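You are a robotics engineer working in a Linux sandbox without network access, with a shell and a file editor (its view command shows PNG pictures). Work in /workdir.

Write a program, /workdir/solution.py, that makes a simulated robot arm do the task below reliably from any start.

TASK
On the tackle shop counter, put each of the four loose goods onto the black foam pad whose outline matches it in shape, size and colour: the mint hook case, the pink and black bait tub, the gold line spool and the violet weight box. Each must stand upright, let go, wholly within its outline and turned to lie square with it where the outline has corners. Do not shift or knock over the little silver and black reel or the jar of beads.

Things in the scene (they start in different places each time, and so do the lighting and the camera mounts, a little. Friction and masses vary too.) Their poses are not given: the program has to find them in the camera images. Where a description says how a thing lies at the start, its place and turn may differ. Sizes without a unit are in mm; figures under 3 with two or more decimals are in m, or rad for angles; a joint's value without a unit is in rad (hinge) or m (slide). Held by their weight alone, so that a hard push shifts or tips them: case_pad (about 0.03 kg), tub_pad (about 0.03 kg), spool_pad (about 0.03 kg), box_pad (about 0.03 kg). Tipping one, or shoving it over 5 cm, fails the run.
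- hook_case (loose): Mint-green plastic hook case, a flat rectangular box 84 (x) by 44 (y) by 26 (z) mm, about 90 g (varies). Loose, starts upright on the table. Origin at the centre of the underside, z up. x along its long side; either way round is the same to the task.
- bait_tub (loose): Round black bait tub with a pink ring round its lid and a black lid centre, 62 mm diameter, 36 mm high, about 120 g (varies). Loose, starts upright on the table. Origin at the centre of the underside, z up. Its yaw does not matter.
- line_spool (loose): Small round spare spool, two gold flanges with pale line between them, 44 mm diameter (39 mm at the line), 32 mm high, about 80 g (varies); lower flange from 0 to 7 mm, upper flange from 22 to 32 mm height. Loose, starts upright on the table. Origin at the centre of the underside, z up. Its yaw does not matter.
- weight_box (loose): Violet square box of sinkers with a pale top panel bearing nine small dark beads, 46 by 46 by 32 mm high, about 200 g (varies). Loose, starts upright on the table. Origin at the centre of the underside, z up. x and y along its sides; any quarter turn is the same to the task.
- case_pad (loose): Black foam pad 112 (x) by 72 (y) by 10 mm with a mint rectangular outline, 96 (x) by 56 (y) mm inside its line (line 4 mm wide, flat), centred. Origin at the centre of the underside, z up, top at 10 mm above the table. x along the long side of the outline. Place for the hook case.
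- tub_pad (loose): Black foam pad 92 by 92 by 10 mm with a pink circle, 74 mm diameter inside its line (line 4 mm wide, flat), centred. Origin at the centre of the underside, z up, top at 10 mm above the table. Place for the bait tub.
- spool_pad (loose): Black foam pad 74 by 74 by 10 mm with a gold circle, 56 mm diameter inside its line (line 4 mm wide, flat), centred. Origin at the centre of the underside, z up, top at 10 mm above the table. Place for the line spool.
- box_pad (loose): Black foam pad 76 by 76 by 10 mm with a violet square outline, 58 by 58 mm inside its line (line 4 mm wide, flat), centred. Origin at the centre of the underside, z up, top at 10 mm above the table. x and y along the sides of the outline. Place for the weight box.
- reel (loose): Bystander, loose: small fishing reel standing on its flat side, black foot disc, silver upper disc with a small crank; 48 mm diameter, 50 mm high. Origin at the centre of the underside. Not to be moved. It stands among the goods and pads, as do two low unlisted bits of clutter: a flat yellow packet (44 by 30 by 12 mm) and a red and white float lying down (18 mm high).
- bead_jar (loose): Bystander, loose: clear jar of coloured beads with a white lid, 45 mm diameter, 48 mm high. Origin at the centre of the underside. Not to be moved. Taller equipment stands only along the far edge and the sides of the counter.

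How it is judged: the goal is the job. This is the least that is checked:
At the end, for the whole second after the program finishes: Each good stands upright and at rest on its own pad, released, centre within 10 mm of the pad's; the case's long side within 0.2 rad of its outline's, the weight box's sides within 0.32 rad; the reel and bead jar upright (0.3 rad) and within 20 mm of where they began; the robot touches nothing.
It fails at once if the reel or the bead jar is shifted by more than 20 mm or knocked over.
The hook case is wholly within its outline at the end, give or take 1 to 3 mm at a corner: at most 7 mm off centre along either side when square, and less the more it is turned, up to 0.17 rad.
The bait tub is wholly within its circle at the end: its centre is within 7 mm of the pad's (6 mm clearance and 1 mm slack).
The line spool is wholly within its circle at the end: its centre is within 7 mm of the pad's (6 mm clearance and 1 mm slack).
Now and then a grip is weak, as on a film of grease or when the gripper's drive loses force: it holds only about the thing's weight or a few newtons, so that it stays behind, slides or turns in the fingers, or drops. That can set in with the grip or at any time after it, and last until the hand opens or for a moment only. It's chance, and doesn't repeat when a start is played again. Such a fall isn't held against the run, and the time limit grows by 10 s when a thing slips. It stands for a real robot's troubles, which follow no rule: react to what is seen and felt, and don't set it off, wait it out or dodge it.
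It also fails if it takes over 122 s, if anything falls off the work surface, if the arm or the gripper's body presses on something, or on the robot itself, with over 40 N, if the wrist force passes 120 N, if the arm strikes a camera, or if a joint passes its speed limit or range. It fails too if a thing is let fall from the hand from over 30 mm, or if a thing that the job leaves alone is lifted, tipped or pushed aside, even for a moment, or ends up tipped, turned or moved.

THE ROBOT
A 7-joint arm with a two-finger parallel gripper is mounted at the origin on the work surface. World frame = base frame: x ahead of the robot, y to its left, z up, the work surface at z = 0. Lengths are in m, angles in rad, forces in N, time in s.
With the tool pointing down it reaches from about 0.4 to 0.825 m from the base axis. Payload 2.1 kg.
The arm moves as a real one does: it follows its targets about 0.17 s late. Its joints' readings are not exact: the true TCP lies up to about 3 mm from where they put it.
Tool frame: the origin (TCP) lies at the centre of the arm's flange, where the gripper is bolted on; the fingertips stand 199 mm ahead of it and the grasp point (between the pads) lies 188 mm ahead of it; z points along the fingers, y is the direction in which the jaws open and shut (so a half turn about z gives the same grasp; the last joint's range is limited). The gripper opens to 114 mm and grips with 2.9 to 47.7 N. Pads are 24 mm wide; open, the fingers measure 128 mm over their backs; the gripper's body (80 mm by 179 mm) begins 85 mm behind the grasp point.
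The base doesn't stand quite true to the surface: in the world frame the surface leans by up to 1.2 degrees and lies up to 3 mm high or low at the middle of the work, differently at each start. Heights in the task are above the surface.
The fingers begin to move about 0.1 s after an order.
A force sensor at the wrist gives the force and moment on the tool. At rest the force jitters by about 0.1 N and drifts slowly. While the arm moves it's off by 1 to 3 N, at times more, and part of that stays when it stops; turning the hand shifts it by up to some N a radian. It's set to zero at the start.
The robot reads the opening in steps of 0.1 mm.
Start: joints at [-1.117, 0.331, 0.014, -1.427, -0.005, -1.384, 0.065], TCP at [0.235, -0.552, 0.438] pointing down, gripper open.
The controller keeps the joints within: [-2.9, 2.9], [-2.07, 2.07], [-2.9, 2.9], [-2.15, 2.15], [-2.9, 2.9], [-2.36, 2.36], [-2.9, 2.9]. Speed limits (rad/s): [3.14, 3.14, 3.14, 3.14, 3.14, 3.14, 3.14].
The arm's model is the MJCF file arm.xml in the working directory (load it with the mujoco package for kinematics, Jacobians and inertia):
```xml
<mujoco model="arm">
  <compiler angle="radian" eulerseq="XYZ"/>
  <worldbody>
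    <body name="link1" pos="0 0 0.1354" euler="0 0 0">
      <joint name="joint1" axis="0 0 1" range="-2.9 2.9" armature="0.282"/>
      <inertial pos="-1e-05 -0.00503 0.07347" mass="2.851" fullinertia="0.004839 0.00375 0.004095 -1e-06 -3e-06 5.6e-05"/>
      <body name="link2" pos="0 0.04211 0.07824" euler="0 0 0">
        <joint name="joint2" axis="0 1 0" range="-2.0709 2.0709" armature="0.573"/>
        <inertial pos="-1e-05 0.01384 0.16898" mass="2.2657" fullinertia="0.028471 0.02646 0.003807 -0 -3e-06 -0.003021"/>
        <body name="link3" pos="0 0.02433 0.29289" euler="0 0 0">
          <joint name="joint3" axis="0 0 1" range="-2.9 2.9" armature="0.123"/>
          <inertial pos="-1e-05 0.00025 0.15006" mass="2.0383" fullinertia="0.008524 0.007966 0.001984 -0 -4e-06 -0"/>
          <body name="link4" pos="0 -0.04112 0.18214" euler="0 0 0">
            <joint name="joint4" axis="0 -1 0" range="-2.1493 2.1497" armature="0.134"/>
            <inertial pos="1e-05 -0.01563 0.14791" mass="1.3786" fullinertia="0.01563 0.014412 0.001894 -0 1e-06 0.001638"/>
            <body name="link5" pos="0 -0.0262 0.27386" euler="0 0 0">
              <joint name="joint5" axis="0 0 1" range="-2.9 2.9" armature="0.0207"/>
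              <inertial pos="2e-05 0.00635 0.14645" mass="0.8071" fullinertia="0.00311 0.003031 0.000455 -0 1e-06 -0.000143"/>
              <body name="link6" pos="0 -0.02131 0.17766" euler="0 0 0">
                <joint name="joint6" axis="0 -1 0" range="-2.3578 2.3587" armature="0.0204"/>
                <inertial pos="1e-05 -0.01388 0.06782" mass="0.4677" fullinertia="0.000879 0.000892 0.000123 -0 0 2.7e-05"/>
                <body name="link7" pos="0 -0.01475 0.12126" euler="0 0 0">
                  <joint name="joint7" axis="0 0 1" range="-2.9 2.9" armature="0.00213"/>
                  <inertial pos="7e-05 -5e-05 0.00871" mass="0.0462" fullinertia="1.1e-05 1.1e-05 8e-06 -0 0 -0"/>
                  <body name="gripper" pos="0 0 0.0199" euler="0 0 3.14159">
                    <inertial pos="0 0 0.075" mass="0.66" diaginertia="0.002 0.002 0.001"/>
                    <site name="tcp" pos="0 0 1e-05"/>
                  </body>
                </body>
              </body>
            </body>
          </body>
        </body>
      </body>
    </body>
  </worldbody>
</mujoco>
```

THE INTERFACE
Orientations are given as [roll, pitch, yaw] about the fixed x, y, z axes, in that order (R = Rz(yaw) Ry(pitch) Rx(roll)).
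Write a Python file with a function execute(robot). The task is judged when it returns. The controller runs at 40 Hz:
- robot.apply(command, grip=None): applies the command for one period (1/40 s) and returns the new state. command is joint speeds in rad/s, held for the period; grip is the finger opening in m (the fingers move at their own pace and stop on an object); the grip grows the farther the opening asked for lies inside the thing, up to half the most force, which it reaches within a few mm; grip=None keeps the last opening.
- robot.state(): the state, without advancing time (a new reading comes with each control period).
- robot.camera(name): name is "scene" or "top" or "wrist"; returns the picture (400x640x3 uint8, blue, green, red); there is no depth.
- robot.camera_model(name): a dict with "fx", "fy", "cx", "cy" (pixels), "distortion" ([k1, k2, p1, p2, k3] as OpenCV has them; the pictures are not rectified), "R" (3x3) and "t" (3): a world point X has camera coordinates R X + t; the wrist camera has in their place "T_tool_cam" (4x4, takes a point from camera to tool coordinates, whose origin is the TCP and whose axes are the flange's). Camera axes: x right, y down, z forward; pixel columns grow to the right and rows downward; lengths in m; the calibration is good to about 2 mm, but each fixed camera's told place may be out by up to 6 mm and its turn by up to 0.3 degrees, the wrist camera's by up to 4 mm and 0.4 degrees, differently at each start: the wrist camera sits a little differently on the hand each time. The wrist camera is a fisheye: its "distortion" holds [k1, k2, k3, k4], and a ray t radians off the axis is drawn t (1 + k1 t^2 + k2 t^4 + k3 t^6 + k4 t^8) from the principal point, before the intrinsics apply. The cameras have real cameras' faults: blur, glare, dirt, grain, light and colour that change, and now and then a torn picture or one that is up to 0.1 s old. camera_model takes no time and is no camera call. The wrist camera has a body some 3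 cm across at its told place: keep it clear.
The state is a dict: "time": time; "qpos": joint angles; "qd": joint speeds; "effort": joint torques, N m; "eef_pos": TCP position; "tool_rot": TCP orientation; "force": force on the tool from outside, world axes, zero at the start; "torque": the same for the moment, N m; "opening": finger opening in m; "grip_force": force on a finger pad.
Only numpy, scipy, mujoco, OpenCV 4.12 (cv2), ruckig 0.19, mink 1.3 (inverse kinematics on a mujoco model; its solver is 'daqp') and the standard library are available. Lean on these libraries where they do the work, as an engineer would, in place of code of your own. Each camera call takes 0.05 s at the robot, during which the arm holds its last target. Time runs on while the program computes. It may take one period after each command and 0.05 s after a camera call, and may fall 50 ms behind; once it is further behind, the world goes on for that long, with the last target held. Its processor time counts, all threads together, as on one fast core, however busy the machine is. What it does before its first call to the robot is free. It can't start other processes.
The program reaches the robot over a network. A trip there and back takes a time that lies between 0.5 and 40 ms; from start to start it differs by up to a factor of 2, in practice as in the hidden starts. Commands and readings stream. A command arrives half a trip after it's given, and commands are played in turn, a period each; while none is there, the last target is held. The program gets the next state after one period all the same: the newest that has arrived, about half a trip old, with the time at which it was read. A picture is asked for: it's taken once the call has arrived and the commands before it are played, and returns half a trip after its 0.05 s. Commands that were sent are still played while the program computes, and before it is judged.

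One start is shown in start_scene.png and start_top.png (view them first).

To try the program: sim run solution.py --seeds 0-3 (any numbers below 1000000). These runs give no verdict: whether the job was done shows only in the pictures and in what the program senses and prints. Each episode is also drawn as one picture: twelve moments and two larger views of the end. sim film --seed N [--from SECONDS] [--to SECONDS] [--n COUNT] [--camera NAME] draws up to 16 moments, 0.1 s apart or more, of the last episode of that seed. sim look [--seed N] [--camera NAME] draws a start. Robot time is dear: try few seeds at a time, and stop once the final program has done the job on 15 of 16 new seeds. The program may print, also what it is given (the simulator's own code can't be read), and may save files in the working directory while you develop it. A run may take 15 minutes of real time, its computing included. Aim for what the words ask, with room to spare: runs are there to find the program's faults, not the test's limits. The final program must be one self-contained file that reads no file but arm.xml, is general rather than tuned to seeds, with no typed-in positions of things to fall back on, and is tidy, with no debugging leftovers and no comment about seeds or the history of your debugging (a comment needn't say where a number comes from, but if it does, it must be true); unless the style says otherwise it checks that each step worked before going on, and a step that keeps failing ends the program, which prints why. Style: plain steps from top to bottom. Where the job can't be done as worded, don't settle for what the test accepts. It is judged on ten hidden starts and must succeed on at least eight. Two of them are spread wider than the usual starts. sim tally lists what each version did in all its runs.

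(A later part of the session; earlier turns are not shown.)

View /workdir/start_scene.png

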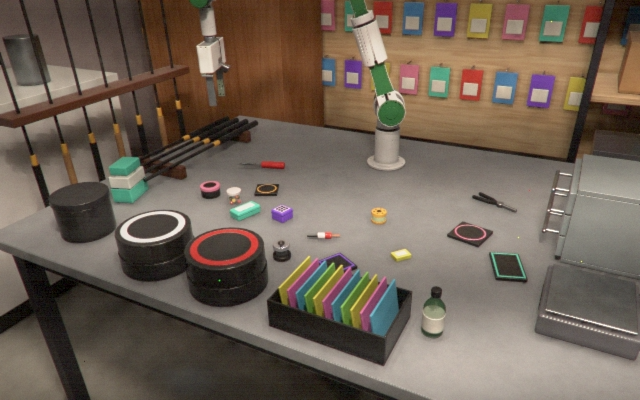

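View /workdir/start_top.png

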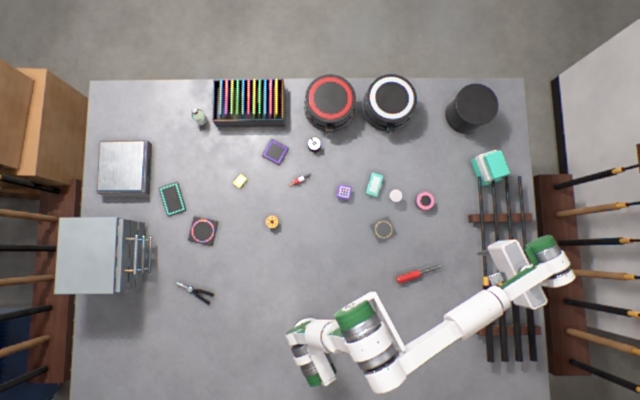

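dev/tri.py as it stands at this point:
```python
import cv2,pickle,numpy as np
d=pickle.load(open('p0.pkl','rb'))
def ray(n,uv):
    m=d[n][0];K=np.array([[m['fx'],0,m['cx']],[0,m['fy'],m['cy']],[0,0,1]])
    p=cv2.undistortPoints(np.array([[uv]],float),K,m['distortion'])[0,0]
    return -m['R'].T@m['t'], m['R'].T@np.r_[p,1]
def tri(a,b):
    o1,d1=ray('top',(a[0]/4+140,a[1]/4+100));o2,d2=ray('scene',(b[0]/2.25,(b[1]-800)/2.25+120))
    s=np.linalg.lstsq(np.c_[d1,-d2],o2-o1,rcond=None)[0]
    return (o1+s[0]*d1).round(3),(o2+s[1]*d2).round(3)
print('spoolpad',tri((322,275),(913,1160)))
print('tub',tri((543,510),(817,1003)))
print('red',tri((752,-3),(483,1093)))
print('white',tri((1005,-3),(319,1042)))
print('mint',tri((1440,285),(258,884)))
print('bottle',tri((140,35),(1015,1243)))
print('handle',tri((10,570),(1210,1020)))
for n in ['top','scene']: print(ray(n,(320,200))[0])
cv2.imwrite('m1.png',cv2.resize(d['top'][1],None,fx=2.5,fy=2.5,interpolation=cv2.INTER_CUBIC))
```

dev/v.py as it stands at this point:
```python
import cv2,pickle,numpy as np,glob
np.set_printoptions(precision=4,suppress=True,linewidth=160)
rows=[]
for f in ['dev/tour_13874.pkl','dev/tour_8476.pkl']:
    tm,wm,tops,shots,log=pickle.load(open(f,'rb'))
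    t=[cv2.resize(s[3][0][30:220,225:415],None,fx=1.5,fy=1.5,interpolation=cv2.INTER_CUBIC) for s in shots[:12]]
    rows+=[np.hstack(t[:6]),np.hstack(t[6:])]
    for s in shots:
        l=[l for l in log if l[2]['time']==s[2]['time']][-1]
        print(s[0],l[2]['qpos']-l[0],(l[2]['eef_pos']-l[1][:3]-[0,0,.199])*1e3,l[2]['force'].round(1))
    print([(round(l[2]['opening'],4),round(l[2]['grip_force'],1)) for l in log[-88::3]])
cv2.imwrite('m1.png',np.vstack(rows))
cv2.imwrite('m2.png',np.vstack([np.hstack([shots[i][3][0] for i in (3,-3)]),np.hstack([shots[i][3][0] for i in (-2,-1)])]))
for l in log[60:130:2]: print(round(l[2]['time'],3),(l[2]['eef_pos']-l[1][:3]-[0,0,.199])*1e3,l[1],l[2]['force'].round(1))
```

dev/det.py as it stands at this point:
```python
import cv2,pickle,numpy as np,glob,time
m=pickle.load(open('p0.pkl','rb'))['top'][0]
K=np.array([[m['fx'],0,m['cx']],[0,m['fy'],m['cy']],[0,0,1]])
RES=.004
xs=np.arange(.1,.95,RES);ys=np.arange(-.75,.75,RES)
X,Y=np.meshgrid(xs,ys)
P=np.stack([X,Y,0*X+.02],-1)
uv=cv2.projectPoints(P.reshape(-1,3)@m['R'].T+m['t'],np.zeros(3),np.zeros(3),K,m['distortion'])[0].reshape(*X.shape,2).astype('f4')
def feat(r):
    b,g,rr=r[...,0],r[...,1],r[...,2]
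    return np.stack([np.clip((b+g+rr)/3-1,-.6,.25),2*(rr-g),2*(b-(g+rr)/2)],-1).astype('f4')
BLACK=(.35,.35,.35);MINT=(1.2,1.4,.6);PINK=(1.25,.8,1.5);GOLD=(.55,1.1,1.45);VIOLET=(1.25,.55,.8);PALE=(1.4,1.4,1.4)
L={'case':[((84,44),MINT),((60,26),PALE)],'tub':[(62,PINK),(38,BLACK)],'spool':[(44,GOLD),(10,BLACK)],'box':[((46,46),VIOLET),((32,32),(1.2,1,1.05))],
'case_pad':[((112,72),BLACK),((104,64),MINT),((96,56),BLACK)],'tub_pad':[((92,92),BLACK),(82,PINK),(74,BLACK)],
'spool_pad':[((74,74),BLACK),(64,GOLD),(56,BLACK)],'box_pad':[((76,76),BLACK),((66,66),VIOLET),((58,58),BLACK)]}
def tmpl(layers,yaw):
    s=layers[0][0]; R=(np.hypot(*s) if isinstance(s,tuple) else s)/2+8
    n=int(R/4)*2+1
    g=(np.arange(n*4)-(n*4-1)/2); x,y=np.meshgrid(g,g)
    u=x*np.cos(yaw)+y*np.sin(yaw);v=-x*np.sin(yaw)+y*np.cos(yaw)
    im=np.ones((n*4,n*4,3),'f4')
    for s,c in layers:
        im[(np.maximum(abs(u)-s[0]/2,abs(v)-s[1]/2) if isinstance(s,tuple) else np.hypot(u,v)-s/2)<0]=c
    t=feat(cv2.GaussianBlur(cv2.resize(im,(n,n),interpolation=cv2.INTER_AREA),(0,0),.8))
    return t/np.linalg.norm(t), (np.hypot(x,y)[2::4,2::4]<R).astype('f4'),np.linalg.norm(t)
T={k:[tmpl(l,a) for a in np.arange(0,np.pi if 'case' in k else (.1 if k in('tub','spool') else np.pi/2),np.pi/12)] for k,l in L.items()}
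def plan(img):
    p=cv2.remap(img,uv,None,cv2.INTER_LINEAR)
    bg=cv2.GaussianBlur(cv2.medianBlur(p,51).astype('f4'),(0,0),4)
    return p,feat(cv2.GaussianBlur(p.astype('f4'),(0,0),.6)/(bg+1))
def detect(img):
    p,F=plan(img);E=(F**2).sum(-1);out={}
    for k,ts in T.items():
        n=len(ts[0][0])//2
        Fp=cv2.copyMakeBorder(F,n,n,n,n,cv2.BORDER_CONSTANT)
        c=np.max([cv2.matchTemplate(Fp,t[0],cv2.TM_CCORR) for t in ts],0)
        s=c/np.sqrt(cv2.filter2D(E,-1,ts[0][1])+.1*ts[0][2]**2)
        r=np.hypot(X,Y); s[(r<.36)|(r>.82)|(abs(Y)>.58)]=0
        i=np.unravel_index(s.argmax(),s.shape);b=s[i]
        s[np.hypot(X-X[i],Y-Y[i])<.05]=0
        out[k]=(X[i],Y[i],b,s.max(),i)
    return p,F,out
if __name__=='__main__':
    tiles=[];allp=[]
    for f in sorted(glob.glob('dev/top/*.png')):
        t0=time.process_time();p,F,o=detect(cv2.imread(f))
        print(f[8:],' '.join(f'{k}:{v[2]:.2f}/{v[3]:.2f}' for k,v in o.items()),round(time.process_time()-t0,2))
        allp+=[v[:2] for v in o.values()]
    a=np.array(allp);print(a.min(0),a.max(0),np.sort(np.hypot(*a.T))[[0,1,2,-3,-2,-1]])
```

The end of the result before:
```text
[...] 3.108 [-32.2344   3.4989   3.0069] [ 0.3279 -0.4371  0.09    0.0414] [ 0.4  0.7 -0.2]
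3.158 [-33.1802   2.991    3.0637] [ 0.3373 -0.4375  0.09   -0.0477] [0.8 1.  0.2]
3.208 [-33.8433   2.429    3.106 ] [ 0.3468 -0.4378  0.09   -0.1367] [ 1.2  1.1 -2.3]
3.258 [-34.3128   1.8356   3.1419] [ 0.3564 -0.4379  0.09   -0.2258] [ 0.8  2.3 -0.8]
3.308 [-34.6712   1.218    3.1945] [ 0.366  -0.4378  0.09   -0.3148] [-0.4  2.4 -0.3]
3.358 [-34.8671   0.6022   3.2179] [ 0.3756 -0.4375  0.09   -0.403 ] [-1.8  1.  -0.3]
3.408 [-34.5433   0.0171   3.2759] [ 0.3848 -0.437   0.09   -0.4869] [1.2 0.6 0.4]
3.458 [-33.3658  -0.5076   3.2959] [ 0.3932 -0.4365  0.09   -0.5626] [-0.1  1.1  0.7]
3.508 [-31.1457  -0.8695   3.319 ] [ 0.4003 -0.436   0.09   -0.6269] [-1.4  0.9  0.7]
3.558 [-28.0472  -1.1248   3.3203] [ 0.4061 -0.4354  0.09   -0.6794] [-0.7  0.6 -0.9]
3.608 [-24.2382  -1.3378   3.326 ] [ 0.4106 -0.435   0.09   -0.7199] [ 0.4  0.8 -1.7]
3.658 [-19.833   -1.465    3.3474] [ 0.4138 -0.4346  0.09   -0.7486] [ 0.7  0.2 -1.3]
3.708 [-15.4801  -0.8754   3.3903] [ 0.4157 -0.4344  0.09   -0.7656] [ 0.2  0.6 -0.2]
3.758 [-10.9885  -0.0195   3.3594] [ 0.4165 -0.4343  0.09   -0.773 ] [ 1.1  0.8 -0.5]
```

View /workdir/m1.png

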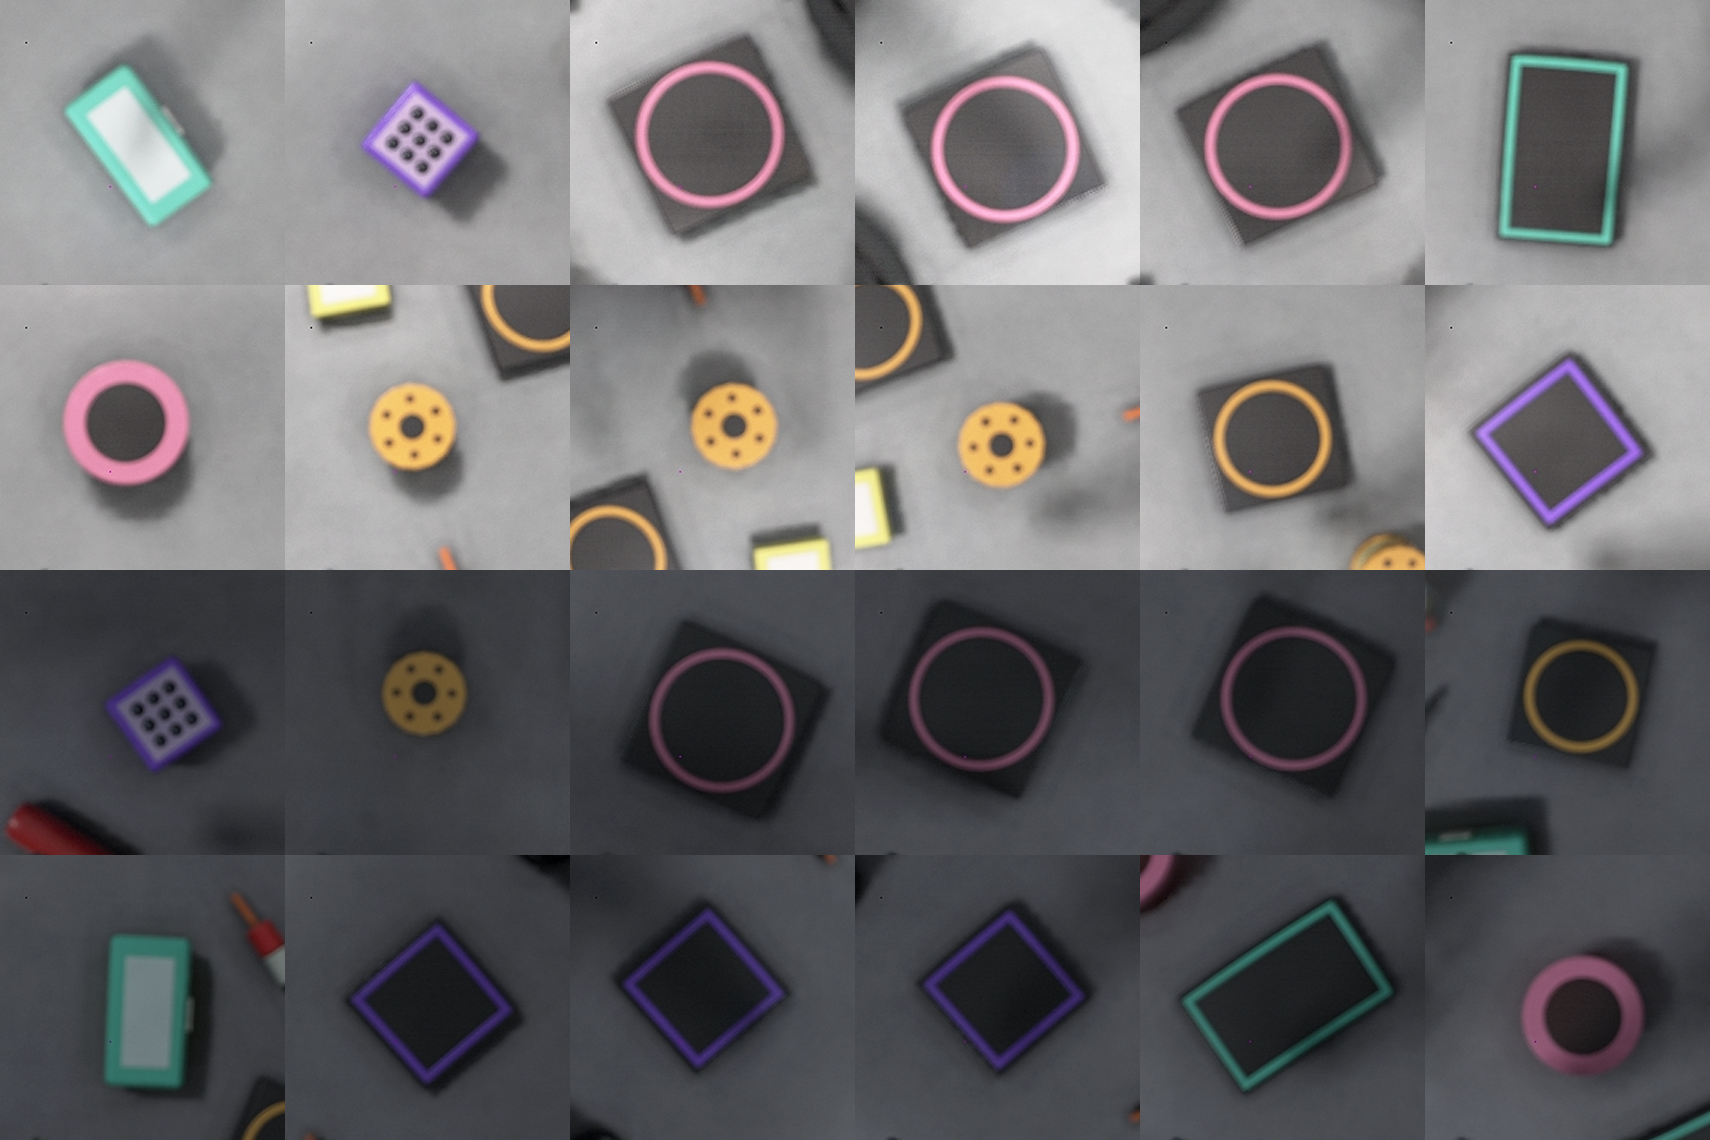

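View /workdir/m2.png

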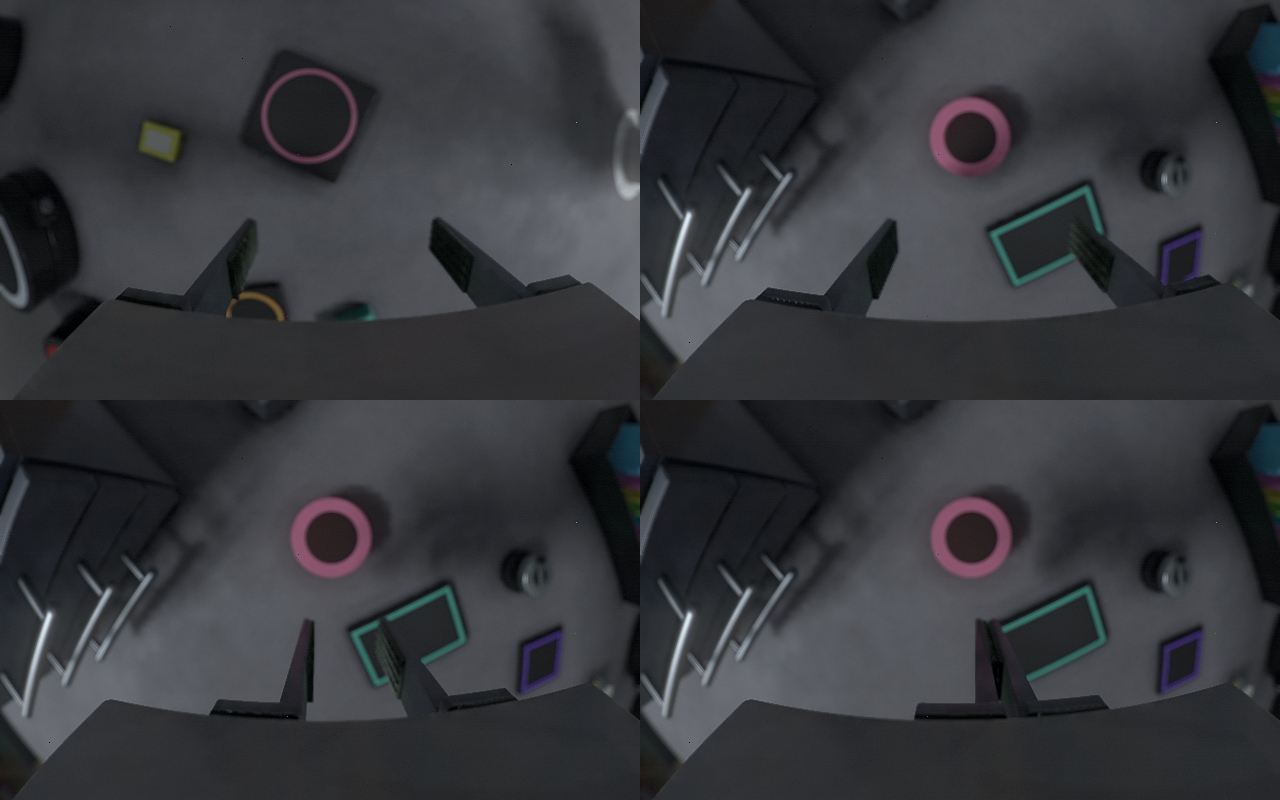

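```bash
cd /workdir; cat >> dev/tri.py <<'E'
def tri2(a,b): return tri(((a[0]/2.5-140)*4,(a[1]/2.5-100)*4),b)
print('cab top',tri2((272,557),(1283,985)),tri2((263,747),(1295,905)))
print('handle top',tri2((320,605),(1228,985)),tri2((318,700),(1238,938)))
print('scale',tri2((347,362),(1205,1258)))
E
python dev/tri.py | tail -3
cat > dev/v2.py <<'E'
import cv2,pickle,numpy as np,glob,sys
sys.path.insert(0,'dev');import det
from scipy.spatial.transform import Rotation
H=dict(case=.026,tub=.036,spool=.032,box=.032)
tm,wm,tops,shots,log=pickle.load(open('dev/tour_13874.pkl','rb'))
K=np.array([[wm['fx'],0,wm['cx']],[0,wm['fy'],wm['cy']],[0,0,1]])
t=[]
for k,p,st,ims in [shots[i] for i in (0,1,6,7)]:
    T=np.eye(4);T[:3,:3]=Rotation.from_euler('xyz',st['tool_rot']).as_matrix();T[:3,3]=st['eef_pos'];T=T@wm['T_tool_cam']
    g=np.arange(-.06,.06,.00025);X,Y=np.meshgrid(g+p[0],g+p[1]);P=(np.stack([X,Y,0*X+H[k]],-1)-T[:3,3])@T[:3,:3]
    uv=cv2.fisheye.projectPoints(P.reshape(1,-1,3),np.zeros(3),np.zeros(3),K,wm['distortion'])[0].reshape(*X.shape,2).astype('f4')
    t.append(cv2.remap(ims[0],uv,None,cv2.INTER_CUBIC))
cv2.imwrite('m1.png',np.hstack(t))
fs=sorted(glob.glob('dev/top/*.png'));tiles=[]
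for f in ['dev/top/look_%d.png'%i for i in (1,10,12,19,46,42,28,5)]:
    p,F,o=det.detect(cv2.imread(f))
    for k,v in o.items(): cv2.putText(p,k,(v[4][1],v[4][0]),0,.3,(0,0,255))
    tiles.append(cv2.resize(p[30:-30],None,fx=2,fy=2))
cv2.imwrite('m2.png',np.vstack([np.hstack(tiles[:4]),np.hstack(tiles[4:])]))
E
python dev/v2.py
```

View /workdir/m1.png

View /workdir/m2.png

```text
cab top (array([0.422, 0.611, 0.217]), array([0.421, 0.615, 0.219])) (array([0.189, 0.611, 0.213]), array([0.189, 0.615, 0.215]))
handle top (array([0.363, 0.566, 0.178]), array([0.363, 0.567, 0.178])) (array([0.244, 0.561, 0.181]), array([0.243, 0.565, 0.183]))
scale (array([0.713, 0.595, 0.076]), array([0.711, 0.605, 0.08 ]))
```

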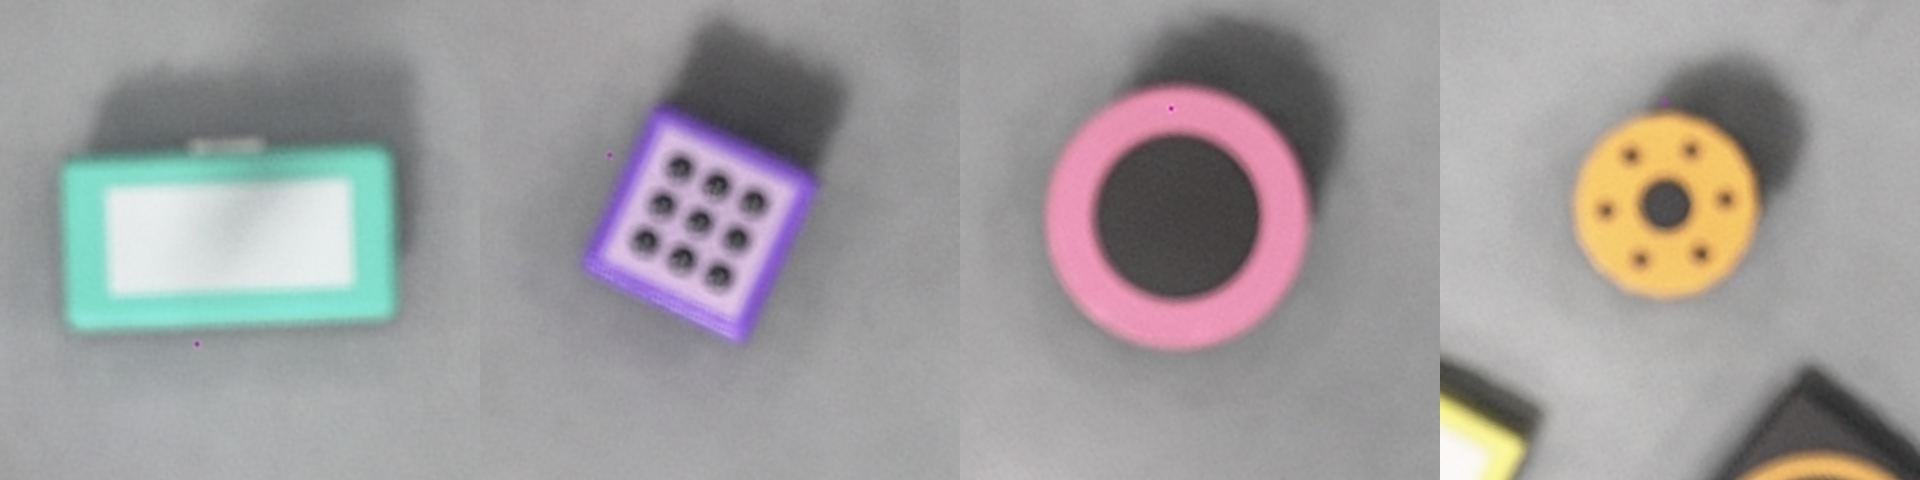

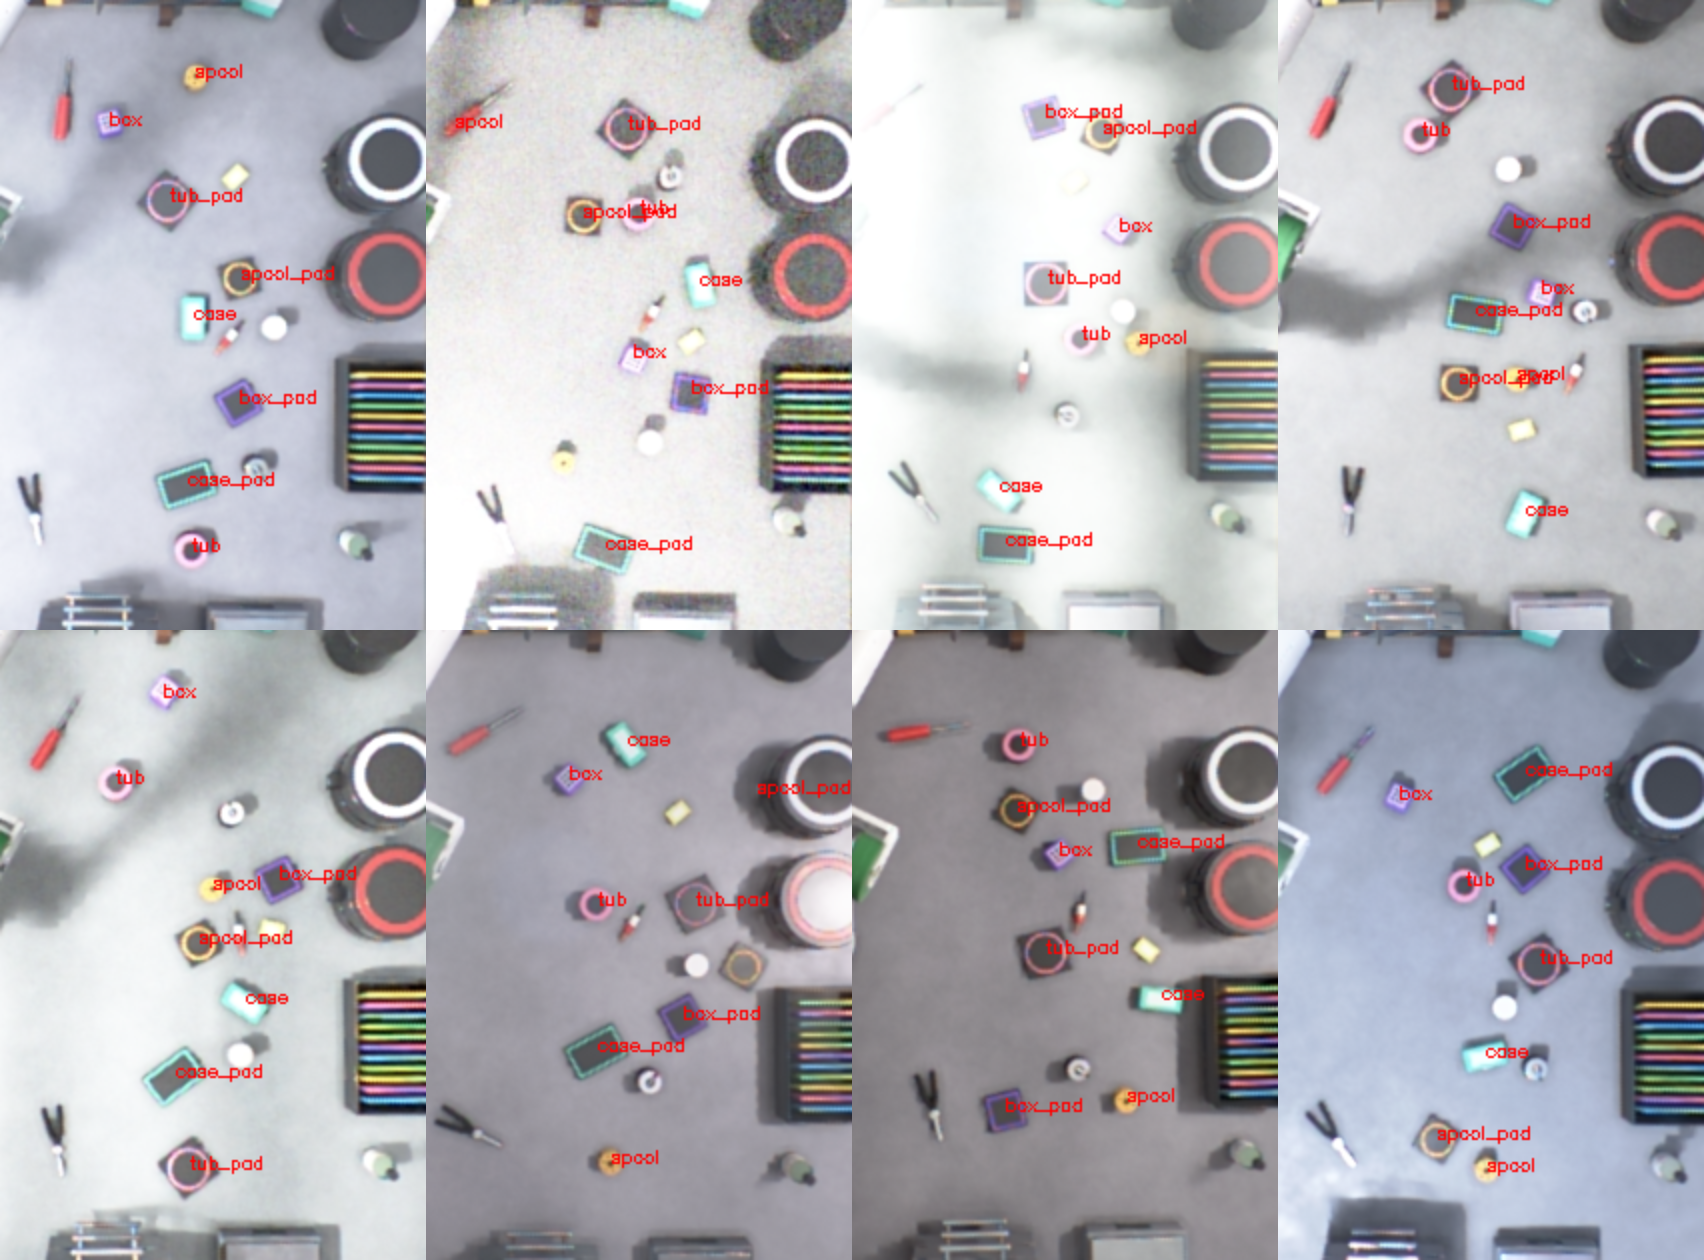

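```bash
cd /workdir; cat > dev/p1.py <<'E'
"""Put the four tackle-shop goods onto their foam pads.

The top camera gives the rough layout, the wrist camera measures each thing from straight
above, and every placement is checked in a picture and redone if it is not well inside the line.
"""
from dataclasses import dataclass

import cv2
import mink
import mujoco
import numpy as np
import ruckig
from scipy import ndimage, optimize, sparse
from scipy.spatial.transform import Rotation

DT = 1 / 40
TIP = 0.199              # flange to fingertips
REACH = (0.41, 0.80)     # radii at which the hand is used
WRIST_TURN = 2.65        # largest hand yaw relative to the arm's bearing
LOOK_HEIGHT = 0.125      # fingertips while looking; the gripper's body then clears the equipment
CARRY_HEIGHT = 0.065     # underside of a carried good; clears the reel and the jar
GRIP_DEPTH = 0.019       # fingertips below a good's top, so that it hangs above its centre of mass
JAW_ROOM = 0.007         # gap between each open finger and the good
SQUEEZE = 0.012          # how far inside the good the jaws are sent
MARGIN = 0.003           # least gap between a placed good and its line
TRIES = 5
CELL = 0.004             # pixel size of the plan views


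class Failure(Exception):
    """A step that keeps failing."""


# ---------------------------------------------------------------- the things

# Colours are blue, green, red, relative to the grey counter.
BLACK, PALE, LILAC = (0.35, 0.35, 0.35), (1.4, 1.4, 1.4), (1.1, 0.9, 1.0)
MINT, PINK, GOLD, VIOLET = (1.2, 1.4, 0.7), (1.2, 0.85, 1.45), (0.6, 1.15, 1.45), (1.3, 0.55, 0.85)


@dataclass(frozen=True)
class Thing:
    """Seen from above, every good and pad is a coloured band between two concentric outlines.

    An outline is (diameter,) or (length, width). A pose is (x, y, z of the top face, yaw).
    """
    name: str
    height: float
    colour: tuple
    outer: tuple
    inner: tuple
    fill: tuple
    foam: tuple = None

    @property
    def is_round(self):
        return len(self.outer) == 1

    @property
    def symmetry(self):
        return np.pi if self.outer[0] != self.outer[-1] else np.pi / 2

    @property
    def footprint(self):
        return self.foam or self.outer


PAD_OF = {
    Thing("hook case", 0.026, MINT, (0.084, 0.044), (0.062, 0.028), PALE):
        Thing("case pad", 0.01, MINT, (0.104, 0.064), (0.096, 0.056), BLACK, (0.112, 0.072)),
    Thing("bait tub", 0.036, PINK, (0.062,), (0.038,), BLACK):
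        Thing("tub pad", 0.01, PINK, (0.082,), (0.074,), BLACK, (0.092, 0.092)),
    Thing("line spool", 0.032, GOLD, (0.044,), (0.012,), BLACK):
        Thing("spool pad", 0.01, GOLD, (0.064,), (0.056,), BLACK, (0.074, 0.074)),
    Thing("weight box", 0.032, VIOLET, (0.046, 0.046), (0.036, 0.036), LILAC):
        Thing("box pad", 0.01, VIOLET, (0.066, 0.066), (0.058, 0.058), BLACK, (0.076, 0.076)),
}
THINGS = [*PAD_OF, *PAD_OF.values()]


def turn(points, angle):
    c, s = np.cos(angle), np.sin(angle)
    return np.asarray(points) @ np.array([[c, s], [-s, c]])


def wrap(angle, period=2 * np.pi):
    return (angle + period / 2) % period - period / 2


def bearing(point):
    return np.arctan2(point[1], point[0])


def distance(a, b):
    return np.hypot(a[0] - b[0], a[1] - b[1])


def grid(xs, ys):
    return np.stack(np.meshgrid(xs, ys, indexing="ij"), -1)


def outside(outline, points):
    """How far points lie outside an outline centred on the origin; negative inside."""
    if len(outline) == 1:
        return np.linalg.norm(points, axis=-1) - outline[0] / 2
    return (np.abs(points) - np.array(outline) / 2).max(-1)


def rim(outline, extent=0.8):
    """Points along an outline, and their outward normals."""
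    if len(outline) == 1:
        angles = np.linspace(0, 2 * np.pi, 48, endpoint=False)
        normals = np.c_[np.cos(angles), np.sin(angles)]
        return normals * outline[0] / 2, normals
    normals = np.repeat([[1.0, 0], [0, 1], [-1, 0], [0, -1]], 12, axis=0)
    along = np.tile(np.linspace(-extent, extent, 12), 4)[:, None] * normals[:, ::-1]
    return (normals + along) * np.array(outline) / 2, normals


# ---------------------------------------------------------------- vision

class View:
    """A picture together with the lens and the pose (camera to world) it was taken with."""

    def __init__(self, image, lens, rotation, position):
        self.image, self.lens, self.rotation, self.position = image, lens, rotation, position

    def sample(self, xy, z):
        """The colours seen at a 2-D array of points on the level z."""
        points = np.dstack([xy, np.full(xy.shape[:2], z)])
        rays = ((points - self.position) @ self.rotation).reshape(-1, 1, 3)
        lens = self.lens
        matrix = np.array([[lens["fx"], 0, lens["cx"]], [0, lens["fy"], lens["cy"]], [0, 0, 1]])
        project = cv2.fisheye.projectPoints if "T_tool_cam" in lens else cv2.projectPoints
        pixels = project(rays, np.zeros(3), np.zeros(3), matrix, np.asarray(lens["distortion"]))[0]
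        return cv2.remap(self.image, pixels.reshape(xy.shape).astype(np.float32), None,
                         cv2.INTER_LINEAR, borderMode=cv2.BORDER_REPLICATE)

    def plan(self, xy, z):
        """A plan view as features that are zero on the bare counter, whatever the light."""
        colours = self.sample(xy, z)
        counter = cv2.medianBlur(colours.astype(np.uint8), 51).astype(np.float32)
        return features(cv2.GaussianBlur(colours, (0, 0), 0.6) / (cv2.GaussianBlur(counter, (0, 0), 4) + 1))


def chroma(colours):
    blue, green, red = np.moveaxis(np.asarray(colours), -1, 0)
    return np.stack([red - green, blue - (green + red) / 2], -1)


def features(colours):
    return np.dstack([np.clip(colours.mean(-1) - 1, -0.6, 0.25) * 0.7, 2 * chroma(colours)]).astype(np.float32)


def draw_templates(thing):
    """A thing's plan view at each yaw, as it looks in plain light, overexposed and under glare."""
    radius = np.linalg.norm(thing.footprint) / 2 + 0.008
    size = 2 * int(radius / CELL) + 1
    steps = (np.arange(4 * size) - (4 * size - 1) / 2) * CELL / 4
    xy = grid(steps, steps)
    yaws = [0.0] if len(thing.footprint) == 1 else np.arange(0, thing.symmetry - 0.01, np.pi / 12)
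    templates = []
    for yaw in yaws:
        plain = np.ones((*xy.shape[:2], 3), np.float32)
        for outline, colour in (thing.footprint, BLACK), (thing.outer, thing.colour), (thing.inner, thing.fill):
            plain[outside(outline, turn(xy, -yaw)) < 0] = colour
        washed = np.maximum(plain, 0.8) if thing.foam else np.minimum(plain * 1.15, 1.1)
        washed[(plain == 1).all(-1)] = 1
        for look in plain, washed:
            small = cv2.resize(look, (size, size), interpolation=cv2.INTER_AREA)
            template = features(cv2.GaussianBlur(small, (0, 0), 0.8))
            templates.append((yaw, template / np.linalg.norm(template)))
    return templates, (np.linalg.norm(xy[2::4, 2::4], axis=-1) < radius).astype(np.float32)


TEMPLATES = {thing: draw_templates(thing) for thing in THINGS}


def candidates(thing, plan, xy, count):
    """The best matches for a thing in a plan view, as (x, y, yaw)."""
    templates, window = TEMPLATES[thing]
    border = len(window) // 2
    padded = cv2.copyMakeBorder(plan, border, border, border, border, cv2.BORDER_CONSTANT)
    matches = np.array([cv2.matchTemplate(padded, template, cv2.TM_CCORR) for _, template in templates])
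    score = matches.max(0) / np.sqrt(cv2.filter2D((plan ** 2).sum(-1), -1, window) + 2)
    score[outside((2 * REACH[1] + 0.02,), xy) > 0] = 0
    score[outside((2 * REACH[0] - 0.08,), xy) < 0] = 0
    found = []
    for _ in range(count):
        i, j = np.unravel_index(score.argmax(), score.shape)
        found.append(np.r_[xy[i, j], templates[matches[:, i, j].argmax()][0], score[i, j]])
        score[np.linalg.norm(xy - xy[i, j], axis=-1) < 0.05] = 0
    return found


def fit(thing, view, pose, covered=False):
    """Fit the edges of a thing's coloured band, starting at pose; None if they are not there.

    The apparent size gives the height. Of a pad that is covered by its good only the line's
    outer edge is used, and the height is kept.
    """
    edges = [(thing.outer, 1)] if covered else [(thing.outer, 1), (thing.inner, -1)]
    points, normals = np.concatenate([rim(outline) for outline, _ in edges], axis=1)
    side = np.repeat([sign for _, sign in edges], len(points) // len(edges))
    hue = chroma(thing.colour) / np.linalg.norm(chroma(thing.colour))
    pose = np.array(pose, float)
    for reach in 0.007, 0.005, 0.003, 0.002:
        p, n = turn(points, pose[3]), turn(normals, pose[3])
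        steps = np.arange(-reach - 0.002, reach + 0.0021, 0.0001)
        colours = view.sample(pose[:2] + p[:, None] + n[:, None] * steps[:, None], pose[2])
        fall = -side[:, None] * ndimage.gaussian_filter1d(chroma(colours) @ hue, 7, order=1)[:, 20:-20]
        offset, strength = steps[20:-20][fall.argmax(1)], fall.max(1)
        seen = (strength > 0.3 * np.percentile(strength, 75)) & (np.abs(offset) < reach - 0.0001)
        if seen.mean() < 0.4:
            return None
        # Unknowns: shift in x and y, turn, growth, and the band's widening by blur.
        effect = np.c_[n, p[:, 0] * n[:, 1] - p[:, 1] * n[:, 0], (p * n).sum(1) * (not covered), side]
        change = optimize.least_squares(
            lambda c: 1000 * np.r_[(effect @ c - offset)[seen], 0.002 * c[2:4]],
            np.zeros(5), loss="soft_l1", f_scale=0.3, x_scale=[1, 1, 30, 30, 1]).x
        pose += [change[0], change[1], 0, change[2]]
        pose[:3] = view.position + (pose[:3] - view.position) / (1 + change[3])
    agreeing = seen & (np.abs(effect @ change - offset) < 0.0008)
    view.q = (agreeing.mean(), change[4] * 1e3, np.median(strength) / colours.mean() * 100)
    return pose if agreeing.mean() > 0.6 else None
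E
cat > dev/t1.py <<'E'
import sys,pickle,glob,time;sys.path.insert(0,'dev')
from p1 import *
np.set_printoptions(precision=4,suppress=True,linewidth=160)
N=dict(zip('case tub spool box case_pad tub_pad spool_pad box_pad'.split(),THINGS))
for f in ['dev/tour_13874.pkl','dev/tour_8476.pkl']:
    tm,wm,tops,shots,log=pickle.load(open(f,'rb'));Z=[]
    for k,p,st,ims in shots[:12]:
        t0=time.process_time()
        R=Rotation.from_euler('xyz',st['tool_rot']).as_matrix();T=wm['T_tool_cam'];th=N[k]
        v=View(np.mean(ims,0).astype('f4'),wm,R@T[:3,:3],st['eef_pos']+R@T[:3,3])
        s=np.arange(-.14,.14,CELL);xy=grid(s,s)+p
        c=candidates(th,v.plan(xy,th.height),xy,2)
        q=fit(th,v,[c[0][0],c[0][1],th.height,c[0][2]])
        print(k,c[0],c[1][3].round(2),q-[0,0,th.height,0],np.round(v.q,2),round(time.process_time()-t0,2));Z.append(q-[0,0,th.height,0])
    Z=np.array(Z);A=np.c_[Z[:,:2],np.ones(12)];m=np.array(['pad' in s[0] for s in shots[:12]]);c=np.linalg.lstsq(A[m],Z[m,2])[0];print(c,(Z[:,2]-A@c)*1e3)
tm=pickle.load(open('p0.pkl','rb'))['top'][0]
xy=grid(np.arange(.1,.86,CELL),np.arange(-.62,.62,CELL));tiles=[]
for f in sorted(glob.glob('dev/top/*')):
    v=View(cv2.imread(f).astype('f4'),tm,tm['R'].T,-tm['R'].T@tm['t']);P=v.plan(xy,.02)
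    C=[candidates(t,P,xy,2) for t in THINGS]
    print(f[8:],' '.join('%.2f/%.2f%s'%(c[0][3],c[1][3],'*' if c[0][3]-c[1][3]<.08 else ' ') for c in C))
E
python dev/t1.py
```

```text
case [ 0.52   -0.414   0.      0.9467] 0.44 [ 0.5212 -0.4146 -0.0034 -0.0381] [ 1.   -0.13  1.19] 0.18
box [ 0.44   -0.21    0.5236  0.8814] 0.25 [ 0.4389 -0.2103  0.0023  0.4382] [ 1.   -0.23  1.26] 0.11
tub_pad [ 0.684  -0.162   0.2618  0.8765] 0.39 [ 0.6834 -0.1608  0.0047  0.2618] [1.   1.4  1.34] 0.12
tub_pad [ 0.684  -0.154   0.2618  0.8643] 0.36 [ 0.6836 -0.1556  0.0048  0.2618] [0.97 1.7  1.17] 0.12
tub_pad [ 0.68   -0.158   0.2618  0.8724] 0.35 [ 0.6809 -0.1582  0.0046  0.2618] [1.   1.17 1.48] 0.11
case_pad [ 0.568  -0.014   0.      0.8846] 0.52 [ 0.5673 -0.0141  0.006  -0.1066] [1.   0.93 1.88] 0.15
tub [0.416  0.106  0.     0.8949] 0.47 [ 0.4147  0.1044  0.0153 -0.    ] [ 1.   -0.28  1.72] 0.07
spool [0.592  0.214  0.     0.9753] 0.71 [0.5926 0.2134 0.0082 0.    ] [ 1.   -0.01  2.29] 0.07
spool [0.588  0.218  0.     0.9741] 0.71 [0.5896 0.2176 0.0078 0.    ] [ 1.   -0.08  2.34] 0.07
spool [0.588  0.214  0.     0.9767] 0.71 [ 0.5891  0.214   0.0083 -0.    ] [ 1.   -0.08  2.36] 0.07
spool_pad [0.628  0.314  0.7854 0.8901] 0.33 [0.6292 0.3122 0.0096 0.7854] [1.   0.96 2.26] 0.12
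box_pad [0.432  0.41   1.309  0.8769] 0.49 [0.4301 0.41   0.0108 1.4169] [1.   1.09 2.02] 0.11
[-0.0004  0.0105  0.0066] [-5.3747 -1.9399  0.0851  0.0793 -0.0127 -0.1888  7.799  -0.4398 -0.8418 -0.3401 -0.0633  0.1003]
box [ 0.304  -0.382   1.309   0.8988] 0.26 [ 0.306  -0.3825  0.0058  1.3031] [ 1.   -0.22  1.68] 0.1
spool [ 0.484 -0.478  0.     0.97 ] 0.42 [ 0.4849 -0.4761  0.0037  0.    ] [ 1.   -0.18  2.49] 0.07
tub_pad [ 0.428  -0.23    0.7854  0.9   ] 0.43 [ 0.4275 -0.2298  0.0036  0.7854] [1.   0.98 1.57] 0.12
tub_pad [ 0.436  -0.23    0.7854  0.8745] 0.36 [ 0.4348 -0.2289  0.0035  0.7854] [1.   0.95 1.54] 0.12
tub_pad [ 0.432  -0.226   0.7854  0.8853] 0.32 [ 0.4308 -0.2258  0.0035  0.7854] [1.   0.95 1.56] 0.12
spool_pad [ 0.58   -0.07    1.309   0.9475] 0.31 [ 0.58   -0.0687  0.0009  1.309 ] [1.   0.89 2.4 ] 0.11
case [0.484  0.01   1.5708 0.9399] 0.45 [ 0.483   0.0084 -0.0014  1.5681] [ 0.98 -0.09  1.42] 0.14
box_pad [0.58   0.182  1.0472 0.9366] 0.51 [0.5799 0.1809 0.0013 1.0351] [1.   0.95 2.72] 0.11
box_pad [0.584  0.186  1.0472 0.9362] 0.4 [0.5845 0.1867 0.0013 1.0344] [1.   0.91 2.73] 0.11
box_pad [0.58   0.186  1.0472 0.9412] 0.43 [0.5795 0.1861 0.001  1.0351] [1.   0.94 2.75] 0.11
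case_pad [0.476  0.354  2.8798 0.873 ] 0.49 [0.4741 0.3528 0.0029 2.8106] [1.   0.98 2.29] 0.17
tub [0.484  0.478  0.     0.9117] 0.48 [ 0.4834  0.4779  0.0103 -0.    ] [ 1.   -0.43  1.64] 0.07
[-0.0164  0.0003  0.0106] [ 0.2836  1.1391  0.0391  0.0615 -0.0299 -0.1754 -4.1152  0.1288  0.223  -0.1588 -0.0883  7.4883]
look_1.png 0.82/0.54  0.79/0.54  0.95/0.79  0.80/0.52  0.88/0.54  0.81/0.55  0.86/0.55  0.89/0.62 
look_10.png 0.82/0.56  0.78/0.58  0.84/0.59  0.67/0.52  0.78/0.57  0.85/0.55  0.87/0.55  0.85/0.60 
look_11.png 0.91/0.54  0.91/0.55  0.96/0.84  0.87/0.52  0.93/0.57  0.86/0.58  0.88/0.60  0.88/0.62 
look_12.png 0.85/0.49  0.76/0.53  0.93/0.50  0.68/0.48  0.87/0.64  0.80/0.59  0.87/0.57  0.83/0.63 
look_13.png 0.90/0.57  0.90/0.58  0.94/0.78  0.82/0.49  0.90/0.59  0.88/0.61  0.86/0.60  0.86/0.66 
look_14.png 0.91/0.59  0.90/0.55  0.93/0.82  0.86/0.49  0.86/0.60  0.66/0.60* 0.87/0.58  0.84/0.61 
look_15.png 0.91/0.48  0.92/0.57  0.94/0.82  0.86/0.54  0.91/0.63  0.84/0.68  0.89/0.60  0.88/0.67 
look_16.png 0.91/0.61  0.85/0.54  0.95/0.76  0.87/0.57  0.89/0.59  0.70/0.61  0.87/0.57  0.86/0.62 
look_17.png 0.87/0.58  0.91/0.56  0.94/0.81  0.89/0.53  0.88/0.53  0.85/0.59  0.85/0.61  0.90/0.59 
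look_18.png 0.89/0.56  0.90/0.56  0.95/0.84  0.85/0.49  0.91/0.54  0.88/0.63  0.86/0.61  0.90/0.61 
look_19.png 0.81/0.48  0.81/0.56  0.92/0.71  0.80/0.55  0.80/0.54  0.85/0.57  0.88/0.55  0.87/0.64 
look_2.png 0.91/0.54  0.89/0.55  0.96/0.86  0.86/0.49  0.88/0.53  0.84/0.60  0.86/0.63  0.89/0.57 
look_20.png 0.87/0.61  0.90/0.55  0.95/0.84  0.87/0.54  0.92/0.53  0.81/0.54  0.86/0.58  0.87/0.59 
look_21.png 0.88/0.48  0.89/0.53  0.96/0.86  0.75/0.51  0.89/0.61  0.89/0.67  0.86/0.61  0.85/0.66 
look_22.png 0.91/0.60  0.89/0.58  0.94/0.80  0.86/0.51  0.90/0.57  0.88/0.62  0.89/0.59  0.90/0.64 
look_23.png 0.87/0.57  0.89/0.57  0.95/0.80  0.85/0.48  0.90/0.56  0.80/0.50  0.88/0.55  0.81/0.57 
look_24.png 0.90/0.50  0.90/0.60  0.94/0.85  0.88/0.54  0.90/0.58  0.84/0.58  0.88/0.58  0.82/0.63 
look_25.png 0.80/0.58  0.90/0.55  0.96/0.85  0.86/0.49  0.91/0.58  0.82/0.67  0.84/0.65  0.80/0.61 
look_26.png 0.89/0.56  0.90/0.57  0.95/0.84  0.86/0.50  0.83/0.60  0.84/0.65  0.84/0.58  0.80/0.64 
look_27.png 0.90/0.54  0.91/0.53  0.96/0.87  0.87/0.52  0.90/0.59  0.88/0.56  0.89/0.58  0.84/0.64 
look_28.png 0.87/0.54  0.90/0.53  0.95/0.81  0.82/0.49  0.73/0.54  0.81/0.65  0.89/0.58  0.86/0.62 
look_29.png 0.86/0.52  0.90/0.56  0.94/0.81  0.88/0.54  0.87/0.65  0.82/0.58  0.86/0.56  0.78/0.64 
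look_3.png 0.91/0.55  0.86/0.57  0.95/0.83  0.84/0.46  0.91/0.56  0.87/0.64  0.89/0.61  0.91/0.61 
look_30.png 0.91/0.54  0.88/0.58  0.95/0.84  0.83/0.46  0.90/0.52  0.85/0.63  0.88/0.62  0.87/0.58 
look_31.png 0.89/0.55  0.91/0.58  0.96/0.78  0.87/0.54  0.91/0.61  0.83/0.59  0.89/0.59  0.82/0.61 
look_32.png 0.91/0.50  0.88/0.52  0.95/0.86  0.84/0.51  0.91/0.61  0.84/0.53  0.85/0.60  0.83/0.57 
look_33.png 0.88/0.62  0.87/0.49  0.92/0.83  0.78/0.49  0.90/0.57  0.73/0.59  0.90/0.61  0.83/0.58 
look_34.png 0.89/0.56  0.90/0.56  0.95/0.81  0.87/0.56  0.83/0.55  0.85/0.67  0.87/0.61  0.86/0.61 
look_35.png 0.85/0.64  0.84/0.55  0.95/0.76  0.87/0.54  0.90/0.56  0.82/0.65  0.86/0.64  0.83/0.62 
look_36.png 0.90/0.57  0.91/0.56  0.95/0.80  0.86/0.54  0.91/0.54  0.81/0.63  0.88/0.54  0.89/0.58 
look_37.png 0.83/0.47  0.92/0.58  0.96/0.81  0.85/0.54  0.88/0.60  0.82/0.63  0.90/0.57  0.86/0.62 
look_38.png 0.90/0.57  0.90/0.59  0.95/0.81  0.72/0.55  0.91/0.64  0.85/0.69  0.87/0.60  0.84/0.65 
look_39.png 0.87/0.56  0.90/0.54  0.95/0.82  0.84/0.51  0.88/0.58  0.76/0.66  0.86/0.60  0.88/0.64 
look_4.png 0.91/0.57  0.90/0.57  0.95/0.86  0.87/0.48  0.87/0.56  0.83/0.61  0.88/0.60  0.87/0.61 
look_40.png 0.87/0.59  0.88/0.54  0.95/0.79  0.88/0.55  0.91/0.58  0.78/0.58  0.84/0.54  0.79/0.64 
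look_41.png 0.91/0.64  0.93/0.57  0.94/0.83  0.79/0.53  0.93/0.60  0.89/0.65  0.88/0.62  0.86/0.62 
look_42.png 0.88/0.44  0.90/0.56  0.95/0.82  0.84/0.48  0.93/0.59  0.81/0.65  0.80/0.58  0.93/0.65 
look_43.png 0.88/0.47  0.88/0.58  0.95/0.81  0.83/0.49  0.86/0.62  0.88/0.67  0.89/0.63  0.88/0.68 
look_44.png 0.87/0.55  0.91/0.55  0.95/0.76  0.85/0.55  0.81/0.60  0.85/0.53  0.88/0.57  0.83/0.56 
look_45.png 0.85/0.56  0.87/0.56  0.95/0.80  0.87/0.50  0.88/0.54  0.88/0.62  0.87/0.62  0.91/0.58 
look_46.png 0.81/0.51  0.81/0.58  0.91/0.75  0.72/0.52  0.87/0.55  0.83/0.62  0.88/0.58  0.90/0.64 
look_47.png 0.86/0.50  0.89/0.53  0.95/0.84  0.84/0.47  0.93/0.58  0.87/0.61  0.90/0.63  0.92/0.58 
look_48.png 0.87/0.59  0.90/0.59  0.96/0.83  0.86/0.49  0.88/0.60  0.86/0.56  0.89/0.55  0.87/0.61 
look_49.png 0.86/0.58  0.90/0.52  0.94/0.83  0.84/0.48  0.80/0.56  0.87/0.69  0.89/0.67  0.90/0.59 
look_5.png 0.82/0.56  0.89/0.55  0.94/0.84  0.84/0.50  0.90/0.55  0.84/0.63  0.89/0.57  0.88/0.66 
look_6.png 0.89/0.50  0.90/0.58  0.95/0.82  0.86/0.51  0.87/0.52  0.82/0.59  0.90/0.58  0.89/0.60 
look_7.png 0.87/0.58  0.89/0.56  0.95/0.79  0.82/0.49  0.75/0.58  0.84/0.62  0.89/0.60  0.90/0.66 
look_8.png 0.89/0.58  0.90/0.55  0.95/0.86  0.86/0.50  0.86/0.54  0.85/0.62  0.89/0.63  0.90/0.58 
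look_9.png 0.87/0.66  0.91/0.59  0.95/0.78  0.87/0.53  0.84/0.52  0.73/0.57  0.86/0.56  0.86/0.60
```

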